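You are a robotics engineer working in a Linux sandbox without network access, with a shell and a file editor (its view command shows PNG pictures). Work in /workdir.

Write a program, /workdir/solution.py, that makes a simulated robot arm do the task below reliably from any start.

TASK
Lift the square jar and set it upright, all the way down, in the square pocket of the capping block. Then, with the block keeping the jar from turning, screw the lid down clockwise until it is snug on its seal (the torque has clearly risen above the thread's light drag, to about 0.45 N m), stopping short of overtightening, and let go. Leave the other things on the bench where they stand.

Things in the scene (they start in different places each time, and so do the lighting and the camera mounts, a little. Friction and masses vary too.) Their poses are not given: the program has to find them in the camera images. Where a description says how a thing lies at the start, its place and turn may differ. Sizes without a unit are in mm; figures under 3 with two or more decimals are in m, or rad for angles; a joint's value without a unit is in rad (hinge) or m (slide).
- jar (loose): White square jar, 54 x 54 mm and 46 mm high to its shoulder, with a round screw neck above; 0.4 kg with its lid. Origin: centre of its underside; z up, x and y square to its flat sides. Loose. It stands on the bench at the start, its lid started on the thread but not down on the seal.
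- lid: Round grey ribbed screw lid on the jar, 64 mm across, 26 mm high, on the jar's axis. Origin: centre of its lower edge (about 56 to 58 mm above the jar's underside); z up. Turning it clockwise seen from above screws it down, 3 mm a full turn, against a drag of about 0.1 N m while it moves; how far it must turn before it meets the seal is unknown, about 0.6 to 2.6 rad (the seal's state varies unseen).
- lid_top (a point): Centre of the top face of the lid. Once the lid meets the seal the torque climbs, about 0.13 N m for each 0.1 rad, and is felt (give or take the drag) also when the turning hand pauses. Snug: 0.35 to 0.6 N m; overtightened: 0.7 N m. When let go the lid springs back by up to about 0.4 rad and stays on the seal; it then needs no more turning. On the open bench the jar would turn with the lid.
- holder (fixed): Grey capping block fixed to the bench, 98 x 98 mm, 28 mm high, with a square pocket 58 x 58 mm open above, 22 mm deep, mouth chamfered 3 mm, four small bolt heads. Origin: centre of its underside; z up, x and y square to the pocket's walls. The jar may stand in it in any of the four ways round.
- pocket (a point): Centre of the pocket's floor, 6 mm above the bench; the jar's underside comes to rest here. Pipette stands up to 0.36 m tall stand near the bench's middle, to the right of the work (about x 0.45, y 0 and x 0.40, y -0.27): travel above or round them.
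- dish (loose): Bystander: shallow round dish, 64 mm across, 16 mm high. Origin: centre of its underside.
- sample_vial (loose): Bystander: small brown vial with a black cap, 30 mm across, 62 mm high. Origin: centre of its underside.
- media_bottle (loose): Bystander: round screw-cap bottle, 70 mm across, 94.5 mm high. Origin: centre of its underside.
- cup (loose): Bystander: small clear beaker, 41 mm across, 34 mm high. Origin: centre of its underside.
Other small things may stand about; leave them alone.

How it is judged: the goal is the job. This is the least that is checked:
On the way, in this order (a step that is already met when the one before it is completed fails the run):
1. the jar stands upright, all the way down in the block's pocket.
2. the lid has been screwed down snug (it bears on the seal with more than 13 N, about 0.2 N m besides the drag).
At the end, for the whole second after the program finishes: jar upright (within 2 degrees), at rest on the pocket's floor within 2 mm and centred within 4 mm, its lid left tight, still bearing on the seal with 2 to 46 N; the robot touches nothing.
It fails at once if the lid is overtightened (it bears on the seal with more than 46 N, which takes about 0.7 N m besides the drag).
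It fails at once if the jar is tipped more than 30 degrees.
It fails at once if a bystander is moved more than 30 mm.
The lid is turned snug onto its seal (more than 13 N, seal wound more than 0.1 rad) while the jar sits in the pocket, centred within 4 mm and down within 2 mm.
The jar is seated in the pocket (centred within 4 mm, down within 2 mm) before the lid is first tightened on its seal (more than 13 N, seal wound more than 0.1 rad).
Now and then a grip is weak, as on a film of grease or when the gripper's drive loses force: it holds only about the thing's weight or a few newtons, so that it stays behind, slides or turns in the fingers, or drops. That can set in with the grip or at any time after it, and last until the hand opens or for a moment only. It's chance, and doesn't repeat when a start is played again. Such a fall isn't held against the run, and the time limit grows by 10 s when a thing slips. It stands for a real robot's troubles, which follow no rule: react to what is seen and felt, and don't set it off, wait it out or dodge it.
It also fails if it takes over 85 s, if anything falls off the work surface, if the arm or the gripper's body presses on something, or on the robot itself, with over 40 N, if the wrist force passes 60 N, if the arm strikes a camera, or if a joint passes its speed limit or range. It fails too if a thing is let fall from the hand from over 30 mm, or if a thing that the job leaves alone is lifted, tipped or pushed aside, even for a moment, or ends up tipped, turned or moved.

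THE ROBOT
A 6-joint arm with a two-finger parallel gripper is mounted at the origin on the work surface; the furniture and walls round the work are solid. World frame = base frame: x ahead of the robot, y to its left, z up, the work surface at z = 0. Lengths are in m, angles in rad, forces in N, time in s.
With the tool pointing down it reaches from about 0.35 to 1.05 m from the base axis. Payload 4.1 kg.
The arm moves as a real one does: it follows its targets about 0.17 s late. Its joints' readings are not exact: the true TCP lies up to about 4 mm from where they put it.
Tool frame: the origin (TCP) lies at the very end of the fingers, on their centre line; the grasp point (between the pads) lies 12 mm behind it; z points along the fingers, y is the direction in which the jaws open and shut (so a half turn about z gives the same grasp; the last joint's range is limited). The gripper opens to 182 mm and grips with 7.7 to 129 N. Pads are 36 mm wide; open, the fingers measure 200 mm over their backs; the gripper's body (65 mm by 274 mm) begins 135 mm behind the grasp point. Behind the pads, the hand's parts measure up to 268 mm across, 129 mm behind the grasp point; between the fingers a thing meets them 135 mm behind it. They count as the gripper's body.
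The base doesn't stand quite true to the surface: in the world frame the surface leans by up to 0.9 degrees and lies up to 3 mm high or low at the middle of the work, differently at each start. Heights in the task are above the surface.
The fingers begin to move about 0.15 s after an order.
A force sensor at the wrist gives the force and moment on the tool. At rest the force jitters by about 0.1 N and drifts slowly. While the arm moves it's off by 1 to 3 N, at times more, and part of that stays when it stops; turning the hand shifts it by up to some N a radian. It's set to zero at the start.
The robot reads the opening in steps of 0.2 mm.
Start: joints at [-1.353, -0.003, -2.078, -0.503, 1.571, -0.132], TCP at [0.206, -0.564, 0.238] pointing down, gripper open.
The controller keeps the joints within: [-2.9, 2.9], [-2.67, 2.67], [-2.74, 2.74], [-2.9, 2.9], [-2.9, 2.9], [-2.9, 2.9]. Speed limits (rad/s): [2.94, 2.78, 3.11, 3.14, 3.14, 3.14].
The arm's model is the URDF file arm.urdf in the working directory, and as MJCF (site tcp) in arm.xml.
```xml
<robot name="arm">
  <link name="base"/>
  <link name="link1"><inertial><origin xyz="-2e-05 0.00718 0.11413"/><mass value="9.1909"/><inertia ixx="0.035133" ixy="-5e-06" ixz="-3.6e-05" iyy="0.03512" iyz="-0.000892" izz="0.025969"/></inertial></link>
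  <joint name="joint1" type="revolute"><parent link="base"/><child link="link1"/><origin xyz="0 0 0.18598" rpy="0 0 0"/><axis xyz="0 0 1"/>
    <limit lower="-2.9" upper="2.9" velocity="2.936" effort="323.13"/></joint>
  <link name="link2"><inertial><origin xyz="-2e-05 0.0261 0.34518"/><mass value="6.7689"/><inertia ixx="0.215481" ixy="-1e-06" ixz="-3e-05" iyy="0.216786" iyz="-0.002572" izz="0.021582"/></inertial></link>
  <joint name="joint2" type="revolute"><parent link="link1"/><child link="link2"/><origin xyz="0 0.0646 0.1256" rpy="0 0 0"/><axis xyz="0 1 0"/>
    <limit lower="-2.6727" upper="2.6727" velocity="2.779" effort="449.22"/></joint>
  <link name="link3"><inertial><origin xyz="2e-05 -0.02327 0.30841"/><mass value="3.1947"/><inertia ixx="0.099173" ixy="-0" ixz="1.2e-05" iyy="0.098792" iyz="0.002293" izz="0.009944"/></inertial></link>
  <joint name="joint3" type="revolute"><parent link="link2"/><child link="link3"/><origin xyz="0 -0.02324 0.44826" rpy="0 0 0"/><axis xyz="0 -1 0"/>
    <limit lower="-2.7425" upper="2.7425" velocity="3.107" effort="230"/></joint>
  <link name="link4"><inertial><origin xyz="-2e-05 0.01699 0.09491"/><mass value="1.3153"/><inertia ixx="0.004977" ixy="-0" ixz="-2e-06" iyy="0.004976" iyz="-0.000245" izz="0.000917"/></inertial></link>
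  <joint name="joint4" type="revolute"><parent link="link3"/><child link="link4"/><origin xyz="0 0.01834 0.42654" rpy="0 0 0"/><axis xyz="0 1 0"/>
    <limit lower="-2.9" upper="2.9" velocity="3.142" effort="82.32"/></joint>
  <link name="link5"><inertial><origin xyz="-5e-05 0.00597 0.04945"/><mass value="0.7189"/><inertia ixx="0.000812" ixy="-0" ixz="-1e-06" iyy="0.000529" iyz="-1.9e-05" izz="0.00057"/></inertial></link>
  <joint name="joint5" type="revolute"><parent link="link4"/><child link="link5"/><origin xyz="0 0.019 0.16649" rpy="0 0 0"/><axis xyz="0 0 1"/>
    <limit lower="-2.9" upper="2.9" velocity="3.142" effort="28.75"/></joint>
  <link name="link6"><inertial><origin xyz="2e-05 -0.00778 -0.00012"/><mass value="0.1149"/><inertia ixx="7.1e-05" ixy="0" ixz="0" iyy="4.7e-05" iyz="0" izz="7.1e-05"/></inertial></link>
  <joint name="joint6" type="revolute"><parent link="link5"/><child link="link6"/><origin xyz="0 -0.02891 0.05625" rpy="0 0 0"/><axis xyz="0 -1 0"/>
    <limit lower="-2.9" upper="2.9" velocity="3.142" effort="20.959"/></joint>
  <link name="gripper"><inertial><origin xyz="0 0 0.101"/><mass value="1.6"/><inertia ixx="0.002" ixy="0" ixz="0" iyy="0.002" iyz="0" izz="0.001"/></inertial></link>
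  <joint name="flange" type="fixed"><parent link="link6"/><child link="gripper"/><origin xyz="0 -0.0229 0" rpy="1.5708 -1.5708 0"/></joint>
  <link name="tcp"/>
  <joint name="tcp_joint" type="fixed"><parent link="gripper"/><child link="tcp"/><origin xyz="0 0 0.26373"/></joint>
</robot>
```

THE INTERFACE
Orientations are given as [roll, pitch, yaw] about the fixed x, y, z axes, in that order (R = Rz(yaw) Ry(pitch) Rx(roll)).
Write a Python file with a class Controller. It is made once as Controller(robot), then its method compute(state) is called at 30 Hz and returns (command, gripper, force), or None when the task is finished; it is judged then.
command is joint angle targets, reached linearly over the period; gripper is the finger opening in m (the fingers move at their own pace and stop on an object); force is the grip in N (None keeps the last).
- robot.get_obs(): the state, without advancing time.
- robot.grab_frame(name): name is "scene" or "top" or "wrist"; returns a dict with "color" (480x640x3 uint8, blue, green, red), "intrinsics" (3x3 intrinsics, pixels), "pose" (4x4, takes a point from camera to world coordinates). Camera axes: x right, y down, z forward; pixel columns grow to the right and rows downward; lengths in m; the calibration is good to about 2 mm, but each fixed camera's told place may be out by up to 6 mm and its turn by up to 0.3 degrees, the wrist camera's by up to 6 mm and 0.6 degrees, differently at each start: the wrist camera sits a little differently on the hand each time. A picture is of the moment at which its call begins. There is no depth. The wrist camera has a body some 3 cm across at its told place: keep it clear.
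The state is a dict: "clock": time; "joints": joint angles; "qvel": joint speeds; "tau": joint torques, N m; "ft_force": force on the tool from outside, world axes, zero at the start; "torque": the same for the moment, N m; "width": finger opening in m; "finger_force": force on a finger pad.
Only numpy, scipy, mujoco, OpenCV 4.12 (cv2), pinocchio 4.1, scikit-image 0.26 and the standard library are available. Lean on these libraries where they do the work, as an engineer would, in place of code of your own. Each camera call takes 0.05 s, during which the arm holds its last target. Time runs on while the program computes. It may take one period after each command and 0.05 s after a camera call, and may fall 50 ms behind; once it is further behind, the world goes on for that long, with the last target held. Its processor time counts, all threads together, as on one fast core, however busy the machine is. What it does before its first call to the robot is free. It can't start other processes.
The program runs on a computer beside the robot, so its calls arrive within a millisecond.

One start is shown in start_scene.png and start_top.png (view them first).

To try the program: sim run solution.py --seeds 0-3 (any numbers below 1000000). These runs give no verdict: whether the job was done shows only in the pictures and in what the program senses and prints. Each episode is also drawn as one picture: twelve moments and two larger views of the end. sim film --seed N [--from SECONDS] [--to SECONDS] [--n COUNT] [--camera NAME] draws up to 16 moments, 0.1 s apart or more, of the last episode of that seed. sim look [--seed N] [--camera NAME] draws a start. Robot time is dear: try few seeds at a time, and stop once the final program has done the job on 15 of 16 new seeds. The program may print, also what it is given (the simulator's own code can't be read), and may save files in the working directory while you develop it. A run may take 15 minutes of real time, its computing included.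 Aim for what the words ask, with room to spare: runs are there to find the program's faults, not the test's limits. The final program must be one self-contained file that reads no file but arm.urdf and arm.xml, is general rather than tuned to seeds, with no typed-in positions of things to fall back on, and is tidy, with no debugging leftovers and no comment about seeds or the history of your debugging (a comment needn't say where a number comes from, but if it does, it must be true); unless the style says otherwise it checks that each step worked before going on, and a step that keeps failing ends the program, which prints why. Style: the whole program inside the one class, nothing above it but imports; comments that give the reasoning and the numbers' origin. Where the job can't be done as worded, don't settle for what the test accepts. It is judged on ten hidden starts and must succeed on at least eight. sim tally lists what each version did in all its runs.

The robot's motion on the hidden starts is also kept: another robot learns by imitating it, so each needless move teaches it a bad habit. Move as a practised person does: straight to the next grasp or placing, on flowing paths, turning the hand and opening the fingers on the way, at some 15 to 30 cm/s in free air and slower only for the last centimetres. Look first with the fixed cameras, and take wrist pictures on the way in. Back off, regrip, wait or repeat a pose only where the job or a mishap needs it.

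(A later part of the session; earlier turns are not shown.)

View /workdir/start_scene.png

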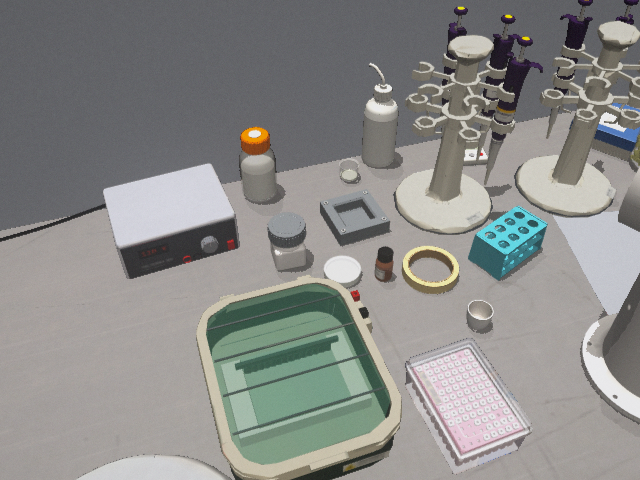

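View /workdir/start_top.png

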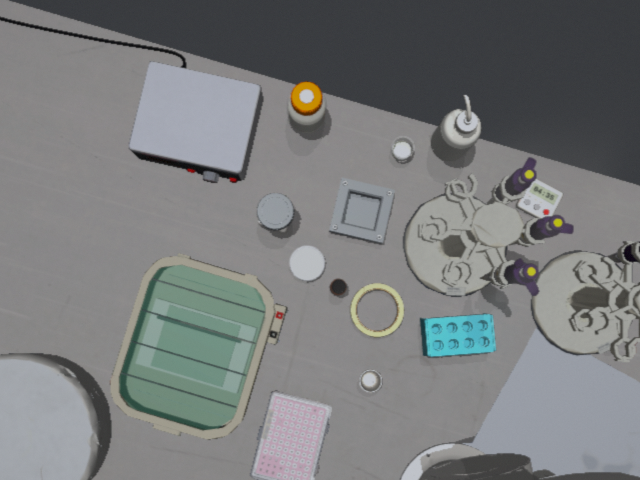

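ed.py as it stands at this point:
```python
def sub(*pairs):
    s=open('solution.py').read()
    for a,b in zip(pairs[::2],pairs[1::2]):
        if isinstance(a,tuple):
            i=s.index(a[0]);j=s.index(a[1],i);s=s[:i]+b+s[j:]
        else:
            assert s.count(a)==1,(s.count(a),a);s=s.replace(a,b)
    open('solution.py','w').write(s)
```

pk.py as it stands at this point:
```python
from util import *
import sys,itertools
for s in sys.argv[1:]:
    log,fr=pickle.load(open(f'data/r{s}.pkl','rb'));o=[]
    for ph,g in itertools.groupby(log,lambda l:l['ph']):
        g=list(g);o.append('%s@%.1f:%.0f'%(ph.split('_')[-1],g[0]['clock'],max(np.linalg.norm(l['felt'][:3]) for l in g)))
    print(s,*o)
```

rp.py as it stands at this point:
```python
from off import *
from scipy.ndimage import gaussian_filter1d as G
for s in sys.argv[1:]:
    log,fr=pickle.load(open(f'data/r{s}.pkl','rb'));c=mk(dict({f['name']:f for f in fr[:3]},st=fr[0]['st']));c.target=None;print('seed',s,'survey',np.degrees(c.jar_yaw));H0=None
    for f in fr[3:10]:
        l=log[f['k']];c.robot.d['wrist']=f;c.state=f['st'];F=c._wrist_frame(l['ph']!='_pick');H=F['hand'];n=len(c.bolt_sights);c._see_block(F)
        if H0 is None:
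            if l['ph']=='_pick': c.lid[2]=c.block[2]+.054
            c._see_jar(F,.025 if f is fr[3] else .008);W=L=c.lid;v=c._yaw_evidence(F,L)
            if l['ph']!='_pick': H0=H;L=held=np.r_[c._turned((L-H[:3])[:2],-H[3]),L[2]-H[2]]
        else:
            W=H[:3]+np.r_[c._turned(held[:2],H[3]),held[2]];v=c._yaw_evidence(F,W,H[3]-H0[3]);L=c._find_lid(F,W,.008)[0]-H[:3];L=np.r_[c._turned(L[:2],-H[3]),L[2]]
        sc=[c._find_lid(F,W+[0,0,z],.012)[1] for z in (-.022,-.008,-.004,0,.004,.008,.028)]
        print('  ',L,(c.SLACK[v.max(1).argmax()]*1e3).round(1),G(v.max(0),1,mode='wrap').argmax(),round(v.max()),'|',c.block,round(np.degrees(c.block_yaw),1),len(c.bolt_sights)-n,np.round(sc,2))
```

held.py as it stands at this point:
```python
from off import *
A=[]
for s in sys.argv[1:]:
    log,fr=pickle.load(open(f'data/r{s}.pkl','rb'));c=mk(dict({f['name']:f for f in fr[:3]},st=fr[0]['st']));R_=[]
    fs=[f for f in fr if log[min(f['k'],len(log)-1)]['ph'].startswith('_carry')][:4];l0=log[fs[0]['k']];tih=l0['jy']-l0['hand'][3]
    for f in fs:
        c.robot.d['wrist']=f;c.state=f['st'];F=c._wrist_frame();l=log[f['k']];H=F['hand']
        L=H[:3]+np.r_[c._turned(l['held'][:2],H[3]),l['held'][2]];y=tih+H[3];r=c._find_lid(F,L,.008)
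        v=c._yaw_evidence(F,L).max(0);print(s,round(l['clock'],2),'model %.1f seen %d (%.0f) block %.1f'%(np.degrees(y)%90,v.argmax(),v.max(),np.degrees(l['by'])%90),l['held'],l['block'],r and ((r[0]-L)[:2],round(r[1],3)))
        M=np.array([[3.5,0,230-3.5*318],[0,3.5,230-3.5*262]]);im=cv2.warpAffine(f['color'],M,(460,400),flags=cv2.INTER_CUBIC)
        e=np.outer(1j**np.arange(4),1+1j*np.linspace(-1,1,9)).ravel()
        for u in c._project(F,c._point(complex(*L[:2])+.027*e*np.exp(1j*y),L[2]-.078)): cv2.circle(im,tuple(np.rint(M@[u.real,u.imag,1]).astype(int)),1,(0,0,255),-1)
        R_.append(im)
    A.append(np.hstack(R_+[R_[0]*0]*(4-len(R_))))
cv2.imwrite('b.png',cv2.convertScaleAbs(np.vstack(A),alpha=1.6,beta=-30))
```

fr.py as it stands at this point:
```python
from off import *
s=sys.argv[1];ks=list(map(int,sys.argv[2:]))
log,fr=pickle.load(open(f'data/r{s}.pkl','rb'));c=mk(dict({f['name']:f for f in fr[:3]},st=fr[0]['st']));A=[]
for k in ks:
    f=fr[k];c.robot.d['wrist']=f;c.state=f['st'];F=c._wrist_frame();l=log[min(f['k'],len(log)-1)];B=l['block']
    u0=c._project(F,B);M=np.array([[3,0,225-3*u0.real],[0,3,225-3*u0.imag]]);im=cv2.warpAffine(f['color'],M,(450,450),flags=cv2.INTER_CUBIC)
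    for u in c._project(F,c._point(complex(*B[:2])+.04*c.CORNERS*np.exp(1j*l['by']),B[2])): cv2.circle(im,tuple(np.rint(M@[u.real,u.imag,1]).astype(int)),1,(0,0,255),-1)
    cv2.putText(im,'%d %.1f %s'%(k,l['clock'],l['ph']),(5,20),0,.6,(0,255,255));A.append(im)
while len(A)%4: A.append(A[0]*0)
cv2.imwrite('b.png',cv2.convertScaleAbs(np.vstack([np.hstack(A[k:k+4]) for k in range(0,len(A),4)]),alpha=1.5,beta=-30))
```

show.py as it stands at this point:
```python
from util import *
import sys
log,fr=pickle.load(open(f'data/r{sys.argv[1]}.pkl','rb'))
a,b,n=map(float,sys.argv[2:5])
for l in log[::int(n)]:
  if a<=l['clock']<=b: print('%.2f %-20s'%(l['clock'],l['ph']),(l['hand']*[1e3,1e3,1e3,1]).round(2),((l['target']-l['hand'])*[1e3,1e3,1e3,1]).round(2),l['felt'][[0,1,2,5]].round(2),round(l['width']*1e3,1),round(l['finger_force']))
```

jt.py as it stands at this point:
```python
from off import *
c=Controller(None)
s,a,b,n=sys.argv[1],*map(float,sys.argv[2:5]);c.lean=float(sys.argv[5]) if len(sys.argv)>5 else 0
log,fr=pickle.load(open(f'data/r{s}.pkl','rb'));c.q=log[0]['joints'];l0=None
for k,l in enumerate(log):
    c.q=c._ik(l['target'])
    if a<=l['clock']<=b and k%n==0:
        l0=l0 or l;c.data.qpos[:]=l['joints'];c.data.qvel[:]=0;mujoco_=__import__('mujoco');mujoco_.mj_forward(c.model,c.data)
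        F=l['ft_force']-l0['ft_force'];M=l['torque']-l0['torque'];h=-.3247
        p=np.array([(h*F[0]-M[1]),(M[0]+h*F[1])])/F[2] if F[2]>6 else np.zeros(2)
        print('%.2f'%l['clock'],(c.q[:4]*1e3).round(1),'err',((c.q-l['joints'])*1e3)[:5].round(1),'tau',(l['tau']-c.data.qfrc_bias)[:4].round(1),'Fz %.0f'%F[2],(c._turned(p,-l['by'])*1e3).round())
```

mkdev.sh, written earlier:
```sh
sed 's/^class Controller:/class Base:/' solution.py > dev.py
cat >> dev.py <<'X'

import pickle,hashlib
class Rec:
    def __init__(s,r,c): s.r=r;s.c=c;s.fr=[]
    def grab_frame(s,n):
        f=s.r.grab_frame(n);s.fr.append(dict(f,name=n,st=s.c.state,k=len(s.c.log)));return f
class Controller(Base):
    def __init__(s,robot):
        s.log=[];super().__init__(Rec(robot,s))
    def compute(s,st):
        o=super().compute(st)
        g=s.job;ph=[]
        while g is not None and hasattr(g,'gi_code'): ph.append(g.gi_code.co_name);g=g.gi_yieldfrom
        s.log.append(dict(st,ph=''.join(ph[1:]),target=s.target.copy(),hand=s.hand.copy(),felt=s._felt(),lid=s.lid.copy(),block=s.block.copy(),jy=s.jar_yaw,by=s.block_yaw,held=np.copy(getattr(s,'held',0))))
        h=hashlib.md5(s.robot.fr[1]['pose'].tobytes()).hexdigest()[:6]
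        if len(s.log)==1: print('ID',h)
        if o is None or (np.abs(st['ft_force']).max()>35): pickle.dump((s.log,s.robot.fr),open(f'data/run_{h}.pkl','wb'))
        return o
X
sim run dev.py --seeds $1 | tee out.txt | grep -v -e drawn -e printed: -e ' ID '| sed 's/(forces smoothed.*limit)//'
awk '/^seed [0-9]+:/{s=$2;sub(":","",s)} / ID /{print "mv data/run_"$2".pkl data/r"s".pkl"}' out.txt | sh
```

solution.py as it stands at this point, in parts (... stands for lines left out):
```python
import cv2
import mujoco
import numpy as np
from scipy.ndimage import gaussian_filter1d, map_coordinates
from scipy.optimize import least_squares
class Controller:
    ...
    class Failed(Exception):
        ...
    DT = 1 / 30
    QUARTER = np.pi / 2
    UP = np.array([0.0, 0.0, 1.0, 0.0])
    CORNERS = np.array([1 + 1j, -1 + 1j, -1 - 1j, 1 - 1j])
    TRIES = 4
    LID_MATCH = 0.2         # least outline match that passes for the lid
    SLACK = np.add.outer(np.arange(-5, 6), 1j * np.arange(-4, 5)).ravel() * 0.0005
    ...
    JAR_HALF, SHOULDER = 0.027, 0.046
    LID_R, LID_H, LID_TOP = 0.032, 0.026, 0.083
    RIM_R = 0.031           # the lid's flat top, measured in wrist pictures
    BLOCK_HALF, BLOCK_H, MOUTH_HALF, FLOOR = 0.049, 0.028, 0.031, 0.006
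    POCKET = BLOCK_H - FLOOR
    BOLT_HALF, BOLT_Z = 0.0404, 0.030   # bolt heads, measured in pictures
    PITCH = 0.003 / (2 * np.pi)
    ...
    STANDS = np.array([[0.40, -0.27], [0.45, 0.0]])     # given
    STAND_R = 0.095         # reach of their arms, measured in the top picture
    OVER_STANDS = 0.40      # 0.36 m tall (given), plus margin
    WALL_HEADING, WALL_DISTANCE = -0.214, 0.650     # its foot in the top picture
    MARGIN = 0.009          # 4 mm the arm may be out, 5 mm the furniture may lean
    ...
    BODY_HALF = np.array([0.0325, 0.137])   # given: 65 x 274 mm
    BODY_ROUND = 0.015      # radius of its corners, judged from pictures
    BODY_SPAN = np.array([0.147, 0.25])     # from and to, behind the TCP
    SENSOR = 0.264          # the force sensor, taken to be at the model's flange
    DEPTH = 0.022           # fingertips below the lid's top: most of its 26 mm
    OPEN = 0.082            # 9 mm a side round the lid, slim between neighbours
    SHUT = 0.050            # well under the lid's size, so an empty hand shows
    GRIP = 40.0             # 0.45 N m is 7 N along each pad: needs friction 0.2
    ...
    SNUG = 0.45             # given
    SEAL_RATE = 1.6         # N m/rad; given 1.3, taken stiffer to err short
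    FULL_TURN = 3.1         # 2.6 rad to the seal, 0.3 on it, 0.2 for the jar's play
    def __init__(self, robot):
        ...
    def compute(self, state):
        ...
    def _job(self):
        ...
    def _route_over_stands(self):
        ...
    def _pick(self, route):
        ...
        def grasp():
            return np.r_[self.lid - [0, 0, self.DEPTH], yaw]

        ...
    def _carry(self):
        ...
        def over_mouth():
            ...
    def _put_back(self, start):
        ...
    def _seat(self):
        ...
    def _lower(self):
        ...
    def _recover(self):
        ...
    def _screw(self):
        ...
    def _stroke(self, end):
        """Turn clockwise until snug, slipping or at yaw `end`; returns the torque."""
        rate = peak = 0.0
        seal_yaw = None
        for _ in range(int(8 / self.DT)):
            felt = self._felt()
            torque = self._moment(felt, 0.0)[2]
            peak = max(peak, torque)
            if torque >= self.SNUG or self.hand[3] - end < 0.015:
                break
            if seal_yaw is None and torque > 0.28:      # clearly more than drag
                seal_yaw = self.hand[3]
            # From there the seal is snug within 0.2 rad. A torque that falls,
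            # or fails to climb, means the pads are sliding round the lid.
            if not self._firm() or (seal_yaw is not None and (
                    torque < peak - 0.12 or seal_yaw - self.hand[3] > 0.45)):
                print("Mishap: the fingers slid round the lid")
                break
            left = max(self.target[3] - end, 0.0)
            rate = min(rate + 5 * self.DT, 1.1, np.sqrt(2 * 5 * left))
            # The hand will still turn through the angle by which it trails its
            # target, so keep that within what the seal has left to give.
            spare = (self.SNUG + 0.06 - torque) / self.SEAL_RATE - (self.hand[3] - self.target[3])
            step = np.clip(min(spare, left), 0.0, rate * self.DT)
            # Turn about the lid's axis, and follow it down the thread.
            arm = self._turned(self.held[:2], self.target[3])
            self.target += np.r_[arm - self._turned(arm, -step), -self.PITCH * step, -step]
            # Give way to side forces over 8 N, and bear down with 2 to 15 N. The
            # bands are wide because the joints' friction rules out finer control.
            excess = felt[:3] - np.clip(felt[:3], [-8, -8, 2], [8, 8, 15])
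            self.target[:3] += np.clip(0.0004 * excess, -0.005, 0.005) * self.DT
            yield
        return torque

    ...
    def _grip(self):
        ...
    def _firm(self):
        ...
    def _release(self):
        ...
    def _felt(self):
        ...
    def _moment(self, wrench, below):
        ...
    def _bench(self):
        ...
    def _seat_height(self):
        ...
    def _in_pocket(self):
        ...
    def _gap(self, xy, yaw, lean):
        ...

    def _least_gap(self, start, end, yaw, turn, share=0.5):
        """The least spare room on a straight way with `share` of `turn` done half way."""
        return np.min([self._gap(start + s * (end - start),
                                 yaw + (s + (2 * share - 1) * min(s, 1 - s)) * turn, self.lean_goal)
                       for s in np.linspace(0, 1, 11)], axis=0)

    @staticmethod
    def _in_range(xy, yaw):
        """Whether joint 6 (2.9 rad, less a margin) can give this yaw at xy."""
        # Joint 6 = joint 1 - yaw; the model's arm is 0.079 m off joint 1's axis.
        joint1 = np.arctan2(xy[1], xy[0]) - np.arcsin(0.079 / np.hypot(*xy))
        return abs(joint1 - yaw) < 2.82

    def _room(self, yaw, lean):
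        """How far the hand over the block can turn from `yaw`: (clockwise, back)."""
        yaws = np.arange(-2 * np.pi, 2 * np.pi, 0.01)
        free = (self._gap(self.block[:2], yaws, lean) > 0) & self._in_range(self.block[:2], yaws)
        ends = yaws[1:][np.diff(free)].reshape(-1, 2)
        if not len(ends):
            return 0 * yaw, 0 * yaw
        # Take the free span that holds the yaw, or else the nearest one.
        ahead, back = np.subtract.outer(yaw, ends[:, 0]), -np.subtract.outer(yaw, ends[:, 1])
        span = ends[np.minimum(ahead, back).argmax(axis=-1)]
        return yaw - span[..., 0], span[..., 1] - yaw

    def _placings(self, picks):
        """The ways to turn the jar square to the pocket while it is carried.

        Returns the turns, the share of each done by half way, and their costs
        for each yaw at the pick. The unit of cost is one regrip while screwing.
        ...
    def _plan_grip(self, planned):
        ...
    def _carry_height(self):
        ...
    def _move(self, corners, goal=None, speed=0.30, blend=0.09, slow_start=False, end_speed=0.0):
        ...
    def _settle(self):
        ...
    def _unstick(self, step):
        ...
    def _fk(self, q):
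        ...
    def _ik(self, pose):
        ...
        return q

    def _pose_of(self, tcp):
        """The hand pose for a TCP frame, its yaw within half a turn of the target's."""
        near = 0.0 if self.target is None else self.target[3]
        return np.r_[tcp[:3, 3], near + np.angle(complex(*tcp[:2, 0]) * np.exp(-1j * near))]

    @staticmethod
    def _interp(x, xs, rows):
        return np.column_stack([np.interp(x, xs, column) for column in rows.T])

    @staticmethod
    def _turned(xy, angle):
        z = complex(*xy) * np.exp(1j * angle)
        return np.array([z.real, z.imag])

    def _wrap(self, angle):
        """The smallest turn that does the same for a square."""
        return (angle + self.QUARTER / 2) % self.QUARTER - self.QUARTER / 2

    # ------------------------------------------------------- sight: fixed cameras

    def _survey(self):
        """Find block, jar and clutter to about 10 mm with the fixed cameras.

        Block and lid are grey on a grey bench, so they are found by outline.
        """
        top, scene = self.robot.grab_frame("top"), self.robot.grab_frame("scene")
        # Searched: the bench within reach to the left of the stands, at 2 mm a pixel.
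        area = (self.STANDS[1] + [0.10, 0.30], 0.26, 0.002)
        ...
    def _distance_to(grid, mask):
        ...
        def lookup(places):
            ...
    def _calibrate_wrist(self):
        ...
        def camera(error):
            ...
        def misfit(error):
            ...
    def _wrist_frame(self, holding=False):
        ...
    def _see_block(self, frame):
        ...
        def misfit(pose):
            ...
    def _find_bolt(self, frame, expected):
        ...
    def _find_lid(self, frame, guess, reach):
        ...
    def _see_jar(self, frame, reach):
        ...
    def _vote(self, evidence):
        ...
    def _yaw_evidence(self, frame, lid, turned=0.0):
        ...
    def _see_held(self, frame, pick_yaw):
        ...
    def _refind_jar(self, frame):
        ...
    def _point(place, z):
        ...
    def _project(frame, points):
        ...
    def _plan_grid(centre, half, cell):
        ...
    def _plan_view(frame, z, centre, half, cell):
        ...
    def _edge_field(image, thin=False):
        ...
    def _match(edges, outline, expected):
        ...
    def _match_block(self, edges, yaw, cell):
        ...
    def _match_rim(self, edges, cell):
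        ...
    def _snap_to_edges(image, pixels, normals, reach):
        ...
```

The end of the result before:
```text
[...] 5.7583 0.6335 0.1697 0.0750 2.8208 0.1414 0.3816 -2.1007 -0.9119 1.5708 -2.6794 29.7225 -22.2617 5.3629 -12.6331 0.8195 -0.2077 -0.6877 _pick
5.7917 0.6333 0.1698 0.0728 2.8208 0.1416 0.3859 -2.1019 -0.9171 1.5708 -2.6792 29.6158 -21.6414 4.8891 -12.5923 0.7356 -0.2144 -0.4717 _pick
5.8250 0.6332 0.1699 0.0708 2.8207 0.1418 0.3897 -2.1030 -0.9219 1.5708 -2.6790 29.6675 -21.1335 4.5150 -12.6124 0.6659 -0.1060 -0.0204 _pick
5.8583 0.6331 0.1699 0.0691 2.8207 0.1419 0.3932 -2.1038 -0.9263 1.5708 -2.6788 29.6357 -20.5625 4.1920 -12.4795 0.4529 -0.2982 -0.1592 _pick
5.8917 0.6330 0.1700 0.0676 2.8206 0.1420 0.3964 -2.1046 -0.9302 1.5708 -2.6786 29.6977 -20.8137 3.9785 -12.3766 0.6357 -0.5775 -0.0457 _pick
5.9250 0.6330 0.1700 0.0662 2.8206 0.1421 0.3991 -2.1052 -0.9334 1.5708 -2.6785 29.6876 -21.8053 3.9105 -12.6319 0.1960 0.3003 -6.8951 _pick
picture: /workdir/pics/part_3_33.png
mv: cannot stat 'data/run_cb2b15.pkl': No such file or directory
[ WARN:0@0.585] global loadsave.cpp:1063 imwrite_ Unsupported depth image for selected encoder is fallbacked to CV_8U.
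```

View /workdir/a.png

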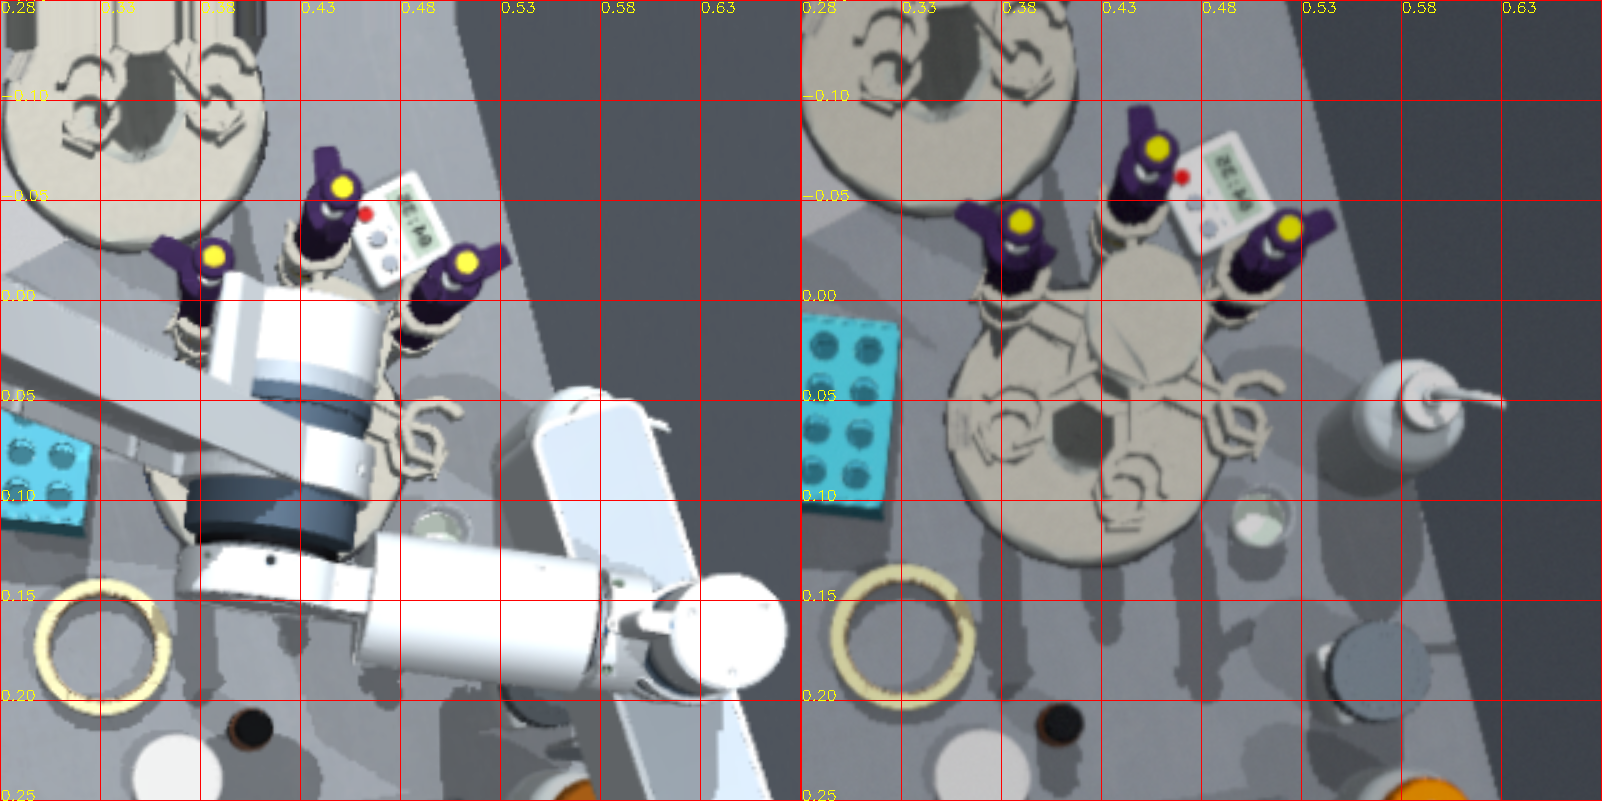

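```bash
cd /workdir; python3 - <<'E'
from ed import sub
sub("self.lid - [0, 0, self.DEPTH], yaw]","self.lid - [0, 0, self._grip_depth()], yaw]",
("    @staticmethod\n    def _in_range","    def _room"),'''    @staticmethod
    def _joint1(xy):
        """Joint 1 for the hand at xy; the model's arm is 0.079 m off that axis."""
        return np.arctan2(xy[1], xy[0]) - np.arcsin(0.079 / np.hypot(*xy))

    def _in_range(self, xy, yaw):
        """Whether joint 6 (2.9 rad, less a margin) can give this yaw at xy."""
        return abs(self._joint1(xy) - yaw) < 2.82

    def _grip_depth(self):
        """How far the fingertips go down the lid where the jar stands."""
        # Joint 4's housing is 0.223 m behind the hand (model) and juts 0.145 m to
        # the right (pictures). At full depth its underside is level with the near
        # stand's knob, 0.03 m in radius, so over the knob grip only half as deep.
        ahead, left = self._turned(self.lid[:2] - self.STANDS[1], -self._joint1(self.lid[:2]))
        return self.DEPTH / 2 if abs(ahead - 0.223) < 0.06 and left < 0.19 else self.DEPTH

''',
("            # Turn about the lid's axis","            self.target[:3] += np.clip(0.0004"),'''            # Turn about the lid's axis, and follow it down unless already pressing.
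            arm = self._turned(self.held[:2], self.target[3])
            sink = self.PITCH * step * (felt[2] < 10)
            self.target += np.r_[arm - self._turned(arm, -step), -sink, -step]
            # Give way to side forces over 15 N, and bear down with 2 to 25 N. The
            # bands are wide because the joints' friction rules out finer control.
            excess = felt[:3] - np.clip(felt[:3], [-15, -15, 2], [15, 15, 25])
''')
E
bash mkdev.sh 33,100-108; python3 pk.py 33 $(seq 100 108)
```

```text
seed 33: ran (15.24 s, 0.14 s of it while the program computed)
  peaks : {'wrist_N': 17.48, 'joint_speed': 0.35}
    Jar seated, +2.2 mm from the expected height
    Lid snug at 0.45 N m after 1.64 rad
seed 100: ran (26.19 s, 0.12 s of it while the program computed)
  peaks : {'wrist_N': 29.45, 'joint_speed': 0.63}
    Mishap: the jar caught on the pocket's mouth
    Mishap: the jar caught on the pocket's mouth
    Mishap: the jar caught on the pocket's mouth
    Mishap: the jar caught on the pocket's mouth
    Mishap: the jar caught on the pocket's mouth
    Jar seated, -0.6 mm from the expected height
    Lid snug at 0.45 N m after 2.81 rad
seed 101: ran (14.79 s, 0.12 s of it while the program computed)
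  peaks : {'wrist_N': 25.16, 'joint_speed': 0.34}
    Jar seated, -0.9 mm from the expected height
    Lid snug at 0.45 N m after 2.44 rad
seed 102: ran (16.2 s, 0.13 s of it while the program computed)
  peaks : {'wrist_N': 14.22, 'joint_speed': 0.62}
    Jar seated, -1.0 mm from the expected height
    Lid snug at 0.45 N m after 1.87 rad
seed 103: ran (14.39 s, 0.16 s of it while the program computed)
  peaks : {'wrist_N': 13.93, 'joint_speed': 0.35}
    Jar seated, +1.1 mm from the expected height
    Lid snug at 0.45 N m after 2.07 rad
seed 104: ran (15.04 s, 0.14 s of it while the program computed)
  peaks : {'wrist_N': 23.5, 'joint_speed': 0.34}
    Jar seated, -2.2 mm from the expected height
    Lid snug at 0.46 N m after 1.16 rad
seed 105: ran (17.96 s, 0.16 s of it while the program computed)
  peaks : {'wrist_N': 24.87, 'joint_speed': 0.63}
    Jar seated, -1.8 mm from the expected height
    Lid snug at 0.46 N m after 2.32 rad
seed 106: ran (14.75 s, 0.28 s of it while the program computed)
  peaks : {'wrist_N': 23.31, 'joint_speed': 0.35}
    Jar seated, -0.8 mm from the expected height
    Lid snug at 0.45 N m after 2.51 rad
seed 107: ran (16.16 s, 0.16 s of it while the program computed)
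  peaks : {'wrist_N': 16.48, 'joint_speed': 0.61}
    Jar seated, +0.9 mm from the expected height
    Lid snug at 0.46 N m after 1.65 rad
seed 108: ran (17.0 s, 0.13 s of it while the program computed)
  peaks : {'wrist_N': 54.68, 'joint_speed': 0.6}
    Jar seated, -3.1 mm from the expected height
    Lid snug at 0.46 N m after 1.95 rad
10 run
33 pick@0.0:2 grip@6.0:2 carry@6.4:5 lower@9.3:4 stroke@10.7:17 release@12.9:18 move@13.1:6 settle@13.7:1 @13.9:1
100 pick@0.0:4 grip@5.7:3 carry@6.1:5 lower@8.0:5 move@8.8:27 lower@9.2:10 move@10.5:30 lower@10.8:9 move@12.2:22 lower@12.5:6 move@13.9:18 lower@14.2:8 move@15.7:26 lower@16.0:6 stroke@18.6:24 release@20.4:13 move@20.6:5 grip@21.8:2 stroke@22.1:9 release@23.8:11 move@24.0:4 settle@24.7:2 @24.9:2
101 pick@0.0:4 grip@5.5:2 carry@5.8:6 lower@7.7:5 stroke@9.5:26 release@12.4:12 move@12.6:6 settle@13.3:3 @13.5:3
102 pick@0.0:2 grip@5.4:2 carry@5.8:6 lower@7.6:5 stroke@9.3:14 release@11.2:9 move@11.4:4 grip@12.7:4 stroke@13.0:10 release@13.8:10 move@14.0:3 settle@14.7:1 @14.9:1
103 pick@0.0:3 grip@5.6:2 carry@5.9:7 lower@7.9:5 stroke@9.6:14 release@12.0:11 move@12.2:3 settle@12.9:2 @13.1:2
104 pick@0.0:3 grip@5.9:2 carry@6.3:6 lower@9.1:4 stroke@11.1:22 release@12.7:23 move@12.9:8 settle@13.5:1 @13.7:1
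105 pick@0.0:4 grip@6.1:1 carry@6.4:6 lower@8.5:5 stroke@10.4:26 release@12.0:20 move@12.2:8 grip@13.8:3 stroke@14.1:13 release@15.6:13 move@15.8:5 settle@16.5:2 @16.7:1
106 pick@0.0:3 grip@5.5:2 carry@5.8:5 lower@7.8:4 stroke@9.6:24 release@12.4:10 move@12.6:3 settle@13.2:3 @13.4:2
107 pick@0.0:3 grip@5.9:2 carry@6.2:6 lower@8.1:4 stroke@9.7:16 release@11.3:10 move@11.5:3 grip@12.7:1 stroke@13.0:12 release@13.8:12 move@14.0:4 settle@14.7:1 @14.9:1
108 pick@0.0:3 grip@6.0:2 carry@6.3:6 lower@8.3:5 stroke@10.3:55 release@11.8:12 move@12.0:5 grip@13.0:11 stroke@13.3:20 release@14.6:26 move@14.8:9 settle@15.5:2 @15.7:1
```

```bash
cd /workdir; python3 rp.py 100 | cut -c1-90; python3 held.py 100 108 >/dev/null; cp b.png c.png; python3 fr.py 100 3 5 8 9; python3 -c "
import cv2,numpy as np
cv2.imwrite('a.png',np.vstack([cv2.imread('c.png')[:,:1800],cv2.imread('b.png')]))"; python3 show.py 100 8.5 18.8 12; python3 jt.py 100 8 17 2 | grep -o -e '^[0-9.]* ' -e 'Fz.*' | paste - - | grep -v "\[0. 0"; python3 show.py 108 9.9 11.8 2; python3 show.py 108 12.8 13.6 2; python3 jt.py 108 10.1 11.2 3
```

View /workdir/a.png

```text
seed 100 survey 51.0
   [0.4348 0.3088 0.084 ] (1.5+1j) 48 2 | [0.52  0.172 0.03 ] 70.0 0 [0.45 0.49 0.5  0.5  
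   [0.4348 0.3061 0.084 ] -0.5j 39 2 | [0.52  0.176 0.03 ] 70.0 0 [0.41 0.41 0.38 0.35 0.3
   [0.4336 0.3059 0.084 ] (-0.5+0j) 51 25 | [0.52  0.176 0.03 ] 70.0 0 [0.5  0.72 0.76 0.7
   [-0.0008 -0.0002  0.0227] 0j 52 57 | [0.52  0.176 0.03 ] 70.0 0 [0.47 0.72 0.87 0.83 0.
   [-0.0006 -0.0002  0.0227] (-0.5+0j) 51 55 | [0.52  0.176 0.03 ] 70.0 0 [0.48 0.71 0.88 
   [-0.0006  0.      0.0227] 0j 51 54 | [0.52  0.176 0.03 ] 70.0 0 [0.45 0.68 0.82 0.77 0.
   [-0.0005 -0.      0.0227] 0j 51 52 | [0.52  0.176 0.03 ] 70.0 0 [0.43 0.66 0.83 0.78 0.
8.62 _seat_lower          [519.86 176.99  91.47   1.83] [-0.29 -0.08 -3.93  0.  ] [-0.51 -0.02 -3.67  0.01] 63.5 40
9.03 _seat_move           [520.09 176.89  88.83   1.83] [-1.21 -0.75 14.43  0.  ] [-0.68 -0.06  3.28  0.02] 63.5 40
9.43 _seat_lower          [518.26 175.89 104.23   1.84] [ 0.46  0.08 -3.68  0.  ] [-0.58 -0.02 -3.89  0.01] 63.5 40
9.82 _seat_lower          [520.29 176.25  97.32   1.84] [-1.57 -0.29 -3.91  0.  ] [-0.65  0.04 -4.01  0.01] 63.5 40
10.22 _seat_lower          [519.17 176.05  92.22   1.84] [-0.45 -0.08 -3.78  0.  ] [-0.68  0.01 -3.95 -0.  ] 63.5 40
10.62 _seat_move           [521.47 176.49  88.52   1.84] [-2.64 -1.18  8.97  0.  ] [-5.75 -2.36 24.35  0.02] 63.5 40
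11.03 _seat_lower          [518.47 174.42 104.08   1.84] [ 0.46  0.23 -2.25  0.  ] [-0.41  0.19 -3.02  0.  ] 63.5 40
11.43 _seat_lower          [519.78 174.63  98.13   1.84] [-0.85  0.02 -4.29  0.  ] [-0.33  0.04 -3.93  0.  ] 63.5 40
11.82 _seat_lower          [519.34 174.55  92.75   1.84] [-0.41  0.1  -3.    0.  ] [-0.66  0.16 -4.1   0.  ] 63.5 40
12.22 _seat_move           [521.61 174.81  88.     1.84] [-2.68 -0.4   3.73  0.  ] [-4.67 -4.19 21.58  0.01] 63.5 40
12.62 _seat_lower          [517.77 174.27 103.51   1.85] [ 1.1  -0.89 -0.4  -0.  ] [ 0.05  0.58 -2.38  0.01] 63.5 40
13.03 _seat_lower          [518.69 173.13  98.87   1.85] [ 0.19  0.25 -3.65  0.  ] [-0.46 -0.18 -3.92  0.01] 63.5 40
13.43 _seat_lower          [520.   173.37  93.32   1.85] [-1.12  0.02 -1.26  0.  ] [-0.78  0.11 -4.04  0.  ] 63.5 40
13.82 _seat_lower          [519.79 173.27  88.48   1.85] [-0.91  0.11 -4.41  0.  ] [-1.51 -1.39  5.03  0.03] 63.5 40
14.22 _seat_lower          [515.66 172.6   96.75   1.85] [3.81 0.03 8.31 0.  ] [-0.79 -0.63 -5.51  0.01] 63.5 40
14.62 _seat_lower          [517.42 172.9  100.19   1.86] [ 2.05 -0.27 -3.1  -0.  ] [-0.97  0.04 -4.08  0.  ] 63.5 40
15.03 _seat_lower          [521.97 172.64  94.95   1.85] [-2.49 -0.02 -2.63  0.  ] [-0.7   0.14 -4.1   0.01] 63.5 40
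15.43 _seat_lower          [520.14 172.32  91.3    1.85] [-0.67  0.3  -4.05  0.  ] [-0.38  0.12 -3.68  0.01] 63.5 40
15.82 _seat_move           [521.34 172.45  87.67   1.86] [-0.97 -0.31 12.26  0.01] [-4.43 -5.8  18.    0.  ] 63.5 40
16.23 _seat_lower          [519.54 172.21 102.41   1.88] [ 1.26 -0.31 -2.03 -0.  ] [-0.77 -0.04 -3.75  0.01] 63.5 40
16.62 _seat_lower          [521.07 172.49  96.61   1.88] [-0.28 -0.58 -3.75 -0.  ] [-0.25  0.32 -3.91  0.02] 63.5 40
17.02 _seat_lower          [521.75 171.59  92.34   1.88] [-0.96  0.31 -0.73  0.  ] [-0.53  0.15 -3.72  0.01] 63.5 40
17.43 _seat_lower          [521.   171.46  87.34   1.88] [-0.2   0.44 -3.74  0.  ] [-0.49 -0.06 -3.84  0.  ] 63.5 40
17.82 _seat_lower          [520.76 171.42  75.06   1.88] [ 0.04  0.49 -4.08  0.  ] [-0.3   0.35 -3.35  0.01] 63.5 40
18.23 _seat_lower          [521.1  171.48  69.27   1.88] [-0.31  0.43 -1.92  0.  ] [-0.49  0.21 -3.81  0.  ] 63.5 40
18.62 _screw_stroke        [522.1  171.55  66.61   1.88] [-1.27  0.37 -0.42 -0.03] [-8.23 -4.09 15.97 -0.05] 63.5 40
8.82 	Fz 22 [12.  4.]
8.89 	Fz 33 [9. 6.]
8.96 	Fz 14 [9. 7.]
10.43 	Fz 19 [18.  2.]
10.49 	Fz 26 [12.  5.]
10.56 	Fz 36 [8. 6.]
10.62 	Fz 16 [-0.  6.]
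12.09 	Fz 17 [19.  2.]
12.16 	Fz 25 [12.  4.]
12.22 	Fz 23 [34.  6.]
12.29 	Fz 9 [19. 12.]
13.82 	Fz 18 [ 8. 15.]
13.89 	Fz 21 [ 1. 18.]
13.96 	Fz 21 [22.  6.]
15.56 	Fz 6 [36. 36.]
15.62 	Fz 16 [ 3. 38.]
15.69 	Fz 26 [ 1. 29.]
15.76 	Fz 29 [-3. 31.]
15.82 	Fz 18 [-6. 39.]
9.90 _seat_lower          [461.71 161.62  68.54   2.  ] [-0.08 -0.02 -1.81 -0.  ] [-0.18 -0.21 -4.33  0.01] 63.5 40
9.97 _seat_lower          [461.68 161.62  67.89   2.  ] [-0.05 -0.02 -1.77 -0.  ] [-0.11 -0.08 -4.17  0.01] 63.5 40
10.03 _seat_lower          [461.66 161.62  67.25   2.  ] [-0.03 -0.02 -1.73 -0.  ] [-0.08 -0.06 -4.17  0.01] 63.5 40
10.10 _seat_lower          [461.65 161.62  66.64   2.  ] [-0.02 -0.01 -1.71 -0.  ] [-0.07 -0.12 -4.08  0.  ] 63.5 40
10.17 _seat_lower          [461.64 161.61  66.02   2.  ] [-0.01 -0.01 -1.7  -0.  ] [-0.02 -0.16 -4.11  0.  ] 63.5 40
10.23 _seat_lower          [461.71 161.6   65.48   2.  ] [-0.09 -0.   -1.75 -0.  ] [-0.33 -0.45 -2.74  0.  ] 63.5 40
10.30 _screw_stroke        [462.35 161.75  65.4    2.  ] [-0.73 -0.14 -0.5  -0.01] [-2.28 -0.9   4.66  0.  ] 63.5 40
10.37 _screw_stroke        [462.92 161.85  65.35   2.  ] [-1.28 -0.24 -0.45 -0.03] [-4.22 -0.94 12.25  0.01] 63.5 40
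10.43 _screw_stroke        [462.97 161.86  65.32   2.  ] [-1.31 -0.25 -0.43 -0.08] [-6.3  -1.45 17.75  0.07] 63.5 40
10.50 _screw_stroke        [462.95 161.85  65.31   1.98] [-1.27 -0.24 -0.41 -0.13] [-7.58 -2.08 18.47  0.15] 63.5 40
10.57 _screw_stroke        [462.92 161.84  65.29   1.95] [-1.21 -0.24 -0.39 -0.17] [-9.68 -2.7  19.27  0.18] 63.5 40
10.63 _screw_stroke        [462.88 161.82  65.26   1.89] [-1.15 -0.22 -0.36 -0.19] [-12.6   -3.25  20.85   0.2 ] 63.5 40
10.70 _screw_stroke        [462.84 161.81  65.23   1.83] [-1.1  -0.22 -0.34 -0.18] [-16.25  -4.26  22.94   0.22] 63.5 40
10.77 _screw_stroke        [462.79 161.79  65.2    1.77] [-1.15 -0.21 -0.3  -0.18] [-20.81  -5.31  25.48   0.22] 63.5 40
10.83 _screw_stroke        [462.7  161.79  65.15   1.7 ] [-1.28 -0.21 -0.18 -0.17] [-24.51  -6.24  28.38   0.23] 63.5 40
10.90 _screw_stroke        [462.48 161.76  65.03   1.64] [-1.29 -0.19  0.14 -0.17] [-24.68  -6.17  33.93   0.23] 63.5 40
10.97 _screw_stroke        [462.39 161.76  64.99   1.58] [-1.47 -0.2   0.5  -0.16] [-25.85  -5.98  38.17   0.24] 63.5 40
11.03 _screw_stroke        [462.26 161.76  64.92   1.53] [-1.65 -0.21  0.91 -0.16] [-28.18  -5.36  41.51   0.25] 63.5 40
11.10 _screw_stroke        [462.15 161.76  64.86   1.47] [-1.85 -0.23  1.3  -0.16] [-29.78  -4.8   45.48   0.25] 63.5 40
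11.17 _screw_stroke        [461.98 161.76  64.92   1.42] [-2.   -0.24  1.57 -0.16] [-28.73  -3.85  43.85   0.24] 63.5 40
11.23 _screw_stroke        [461.69 161.73  65.03   1.36] [-1.93 -0.22  1.69 -0.18] [-21.73  -1.48  29.98   0.22] 63.5 40
11.30 _screw_stroke        [461.41 161.7   65.12   1.3 ] [-1.65 -0.21  1.6  -0.19] [-12.84   1.15  13.33   0.21] 63.5 40
11.37 _screw_stroke        [461.15 161.64  65.16   1.24] [-1.38 -0.16  1.52 -0.19] [-6.87  2.38  1.52  0.19] 63.5 40
11.43 _screw_stroke        [460.85 161.59  65.08   1.17] [-1.06 -0.14  1.51 -0.19] [-4.82  2.59 -0.01  0.17] 63.5 40
11.50 _screw_stroke        [460.77 161.57  65.09   1.1 ] [-0.98 -0.13  1.46 -0.16] [-5.19  3.08  0.86  0.2 ] 63.5 40
11.57 _screw_stroke        [460.75 161.58  65.08   1.04] [-0.96 -0.14  1.45 -0.1 ] [-6.08  2.91  1.34  0.19] 63.5 40
11.63 _screw_stroke        [460.73 161.61  65.07   0.99] [-0.93 -0.17  1.46 -0.05] [-7.73  3.1   2.42  0.16] 63.5 40
11.70 _screw_stroke        [460.72 161.63  65.06   0.96] [-0.92 -0.19  1.46 -0.03] [-9.23  4.02  3.2   0.14] 63.5 40
11.77 _screw_release       [460.71 161.64  65.06   0.95] [-0.91 -0.2   1.46 -0.01] [-10.     4.44   3.77   0.13] 63.5 40
12.83 _screw_move          [460.43 161.4   66.16   1.86] [-0.03  0.03 -1.43  0.19] [-0.24 -0.25  0.18  0.03] 82.1 0
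12.90 _screw_move          [460.43 161.4   66.16   1.94] [-0.02  0.03 -1.46  0.13] [-0.42 -0.16  0.13  0.02] 82.1 0
12.97 _screw_grip          [460.43 161.4   66.16   1.99] [-0.02  0.03 -1.47  0.08] [ 0.08 -0.01 -0.07  0.  ] 82.1 0
13.03 _screw_grip          [460.43 161.4   66.16   2.03] [-0.02  0.03 -1.47  0.05] [ 0.03 -0.01  0.06 -0.  ] 82.1 0
13.10 _screw_grip          [460.43 161.4   66.16   2.05] [-0.02  0.03 -1.47  0.02] [0.04 0.04 0.08 0.  ] 82.1 0
13.17 _screw_grip          [460.43 161.4   66.16   2.06] [-0.02  0.03 -1.47  0.01] [ 0.11  0.14  0.1  -0.01] 76.6 0
13.23 _screw_grip          [460.32 161.3   65.9    2.07] [ 0.09  0.13 -1.21  0.01] [-3.07 -2.05  4.31 -0.01] 63.5 44
13.30 _screw_stroke        [460.55 161.4   65.88   2.07] [-0.14  0.03 -1.19 -0.  ] [-5.25 -3.06 15.51 -0.03] 63.5 40
13.37 _screw_stroke        [460.59 161.41  65.87   2.07] [-0.18  0.02 -1.18 -0.03] [-4.76 -1.47 18.82 -0.06] 63.5 40
13.43 _screw_stroke        [460.59 161.41  65.87   2.07] [-0.18  0.02 -1.18 -0.08] [-4.85 -1.39 18.85 -0.05] 63.5 40
13.50 _screw_stroke        [460.63 161.44  65.9    2.06] [-0.22 -0.   -1.21 -0.13] [-2.93 -1.15 17.57  0.06] 63.5 40
13.57 _screw_stroke        [460.63 161.44  65.9    2.02] [-0.22 -0.   -1.21 -0.17] [-0.82 -0.3  15.71  0.11] 63.5 40
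10.13 [  175.1   130.5 -2518.7 -1078.4] err [-0.   5.7 -1.1 -6.7 -0. ] tau [-30.2  22.2 -16.8  -6.8] Fz 0 [0. 0.]
10.23 [  175.1   133.5 -2519.2 -1082. ] err [-0.   5.7 -1.1 -6.6  0. ] tau [-30.3  22.5 -17.   -6.4] Fz 4 [0. 0.]
10.33 [  175.1   129.6 -2518.5 -1077.3] err [-0.  -0.8 -0.3  3.2 -0. ] tau [-30.3  27.3 -19.6  -4.3] Fz 17 [  4. -14.]
10.43 [  175.1   129.6 -2518.4 -1077.3] err [-0.  -1.6 -0.3  4.9 -0. ] tau [-30.3  15.6 -18.3  -2.7] Fz 23 [  6. -10.]
10.53 [  175.1   129.7 -2518.4 -1077.3] err [-0.1 -1.6 -0.2  4.9  0. ] tau [-30.4  12.3 -17.9  -1.6] Fz 24 [  9. -17.]
10.63 [  175.1   129.8 -2518.3 -1077.3] err [-0.1 -1.5 -0.   4.8  0.1] tau [-30.5  12.1 -17.5  -1.3] Fz 26 [ -0. -17.]
10.73 [  175.1   129.7 -2518.4 -1077.3] err [-0.1 -1.6 -0.   4.7  0.1] tau [-30.6  12.2 -17.3  -1.1] Fz 30 [  6. -26.]
10.83 [  175.1   129.  -2518.9 -1077.1] err [-0.  -2.3 -0.5  4.9  0.1] tau [-30.6  11.8 -15.4  -1. ] Fz 34 [ 15. -26.]
10.93 [  175.3   127.1 -2519.5 -1075.9] err [ 0.1 -4.1 -0.6  6.2  0. ] tau [-30.2   7.2 -16.6  -1. ] Fz 42 [ 13. -23.]
11.03 [  175.4   124.7 -2520.2 -1074.1] err [ 0.2 -6.5 -1.1  8.  -0. ] tau [-29.8  -3.7 -17.   -0. ] Fz 48 [  9. -27.]
11.13 [  175.5   122.1 -2521.  -1072.3] err [ 0.3 -8.9 -1.5  9.8 -0.1] tau [-29.1 -13.5 -18.    1.7] Fz 50 [  9. -20.]
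```

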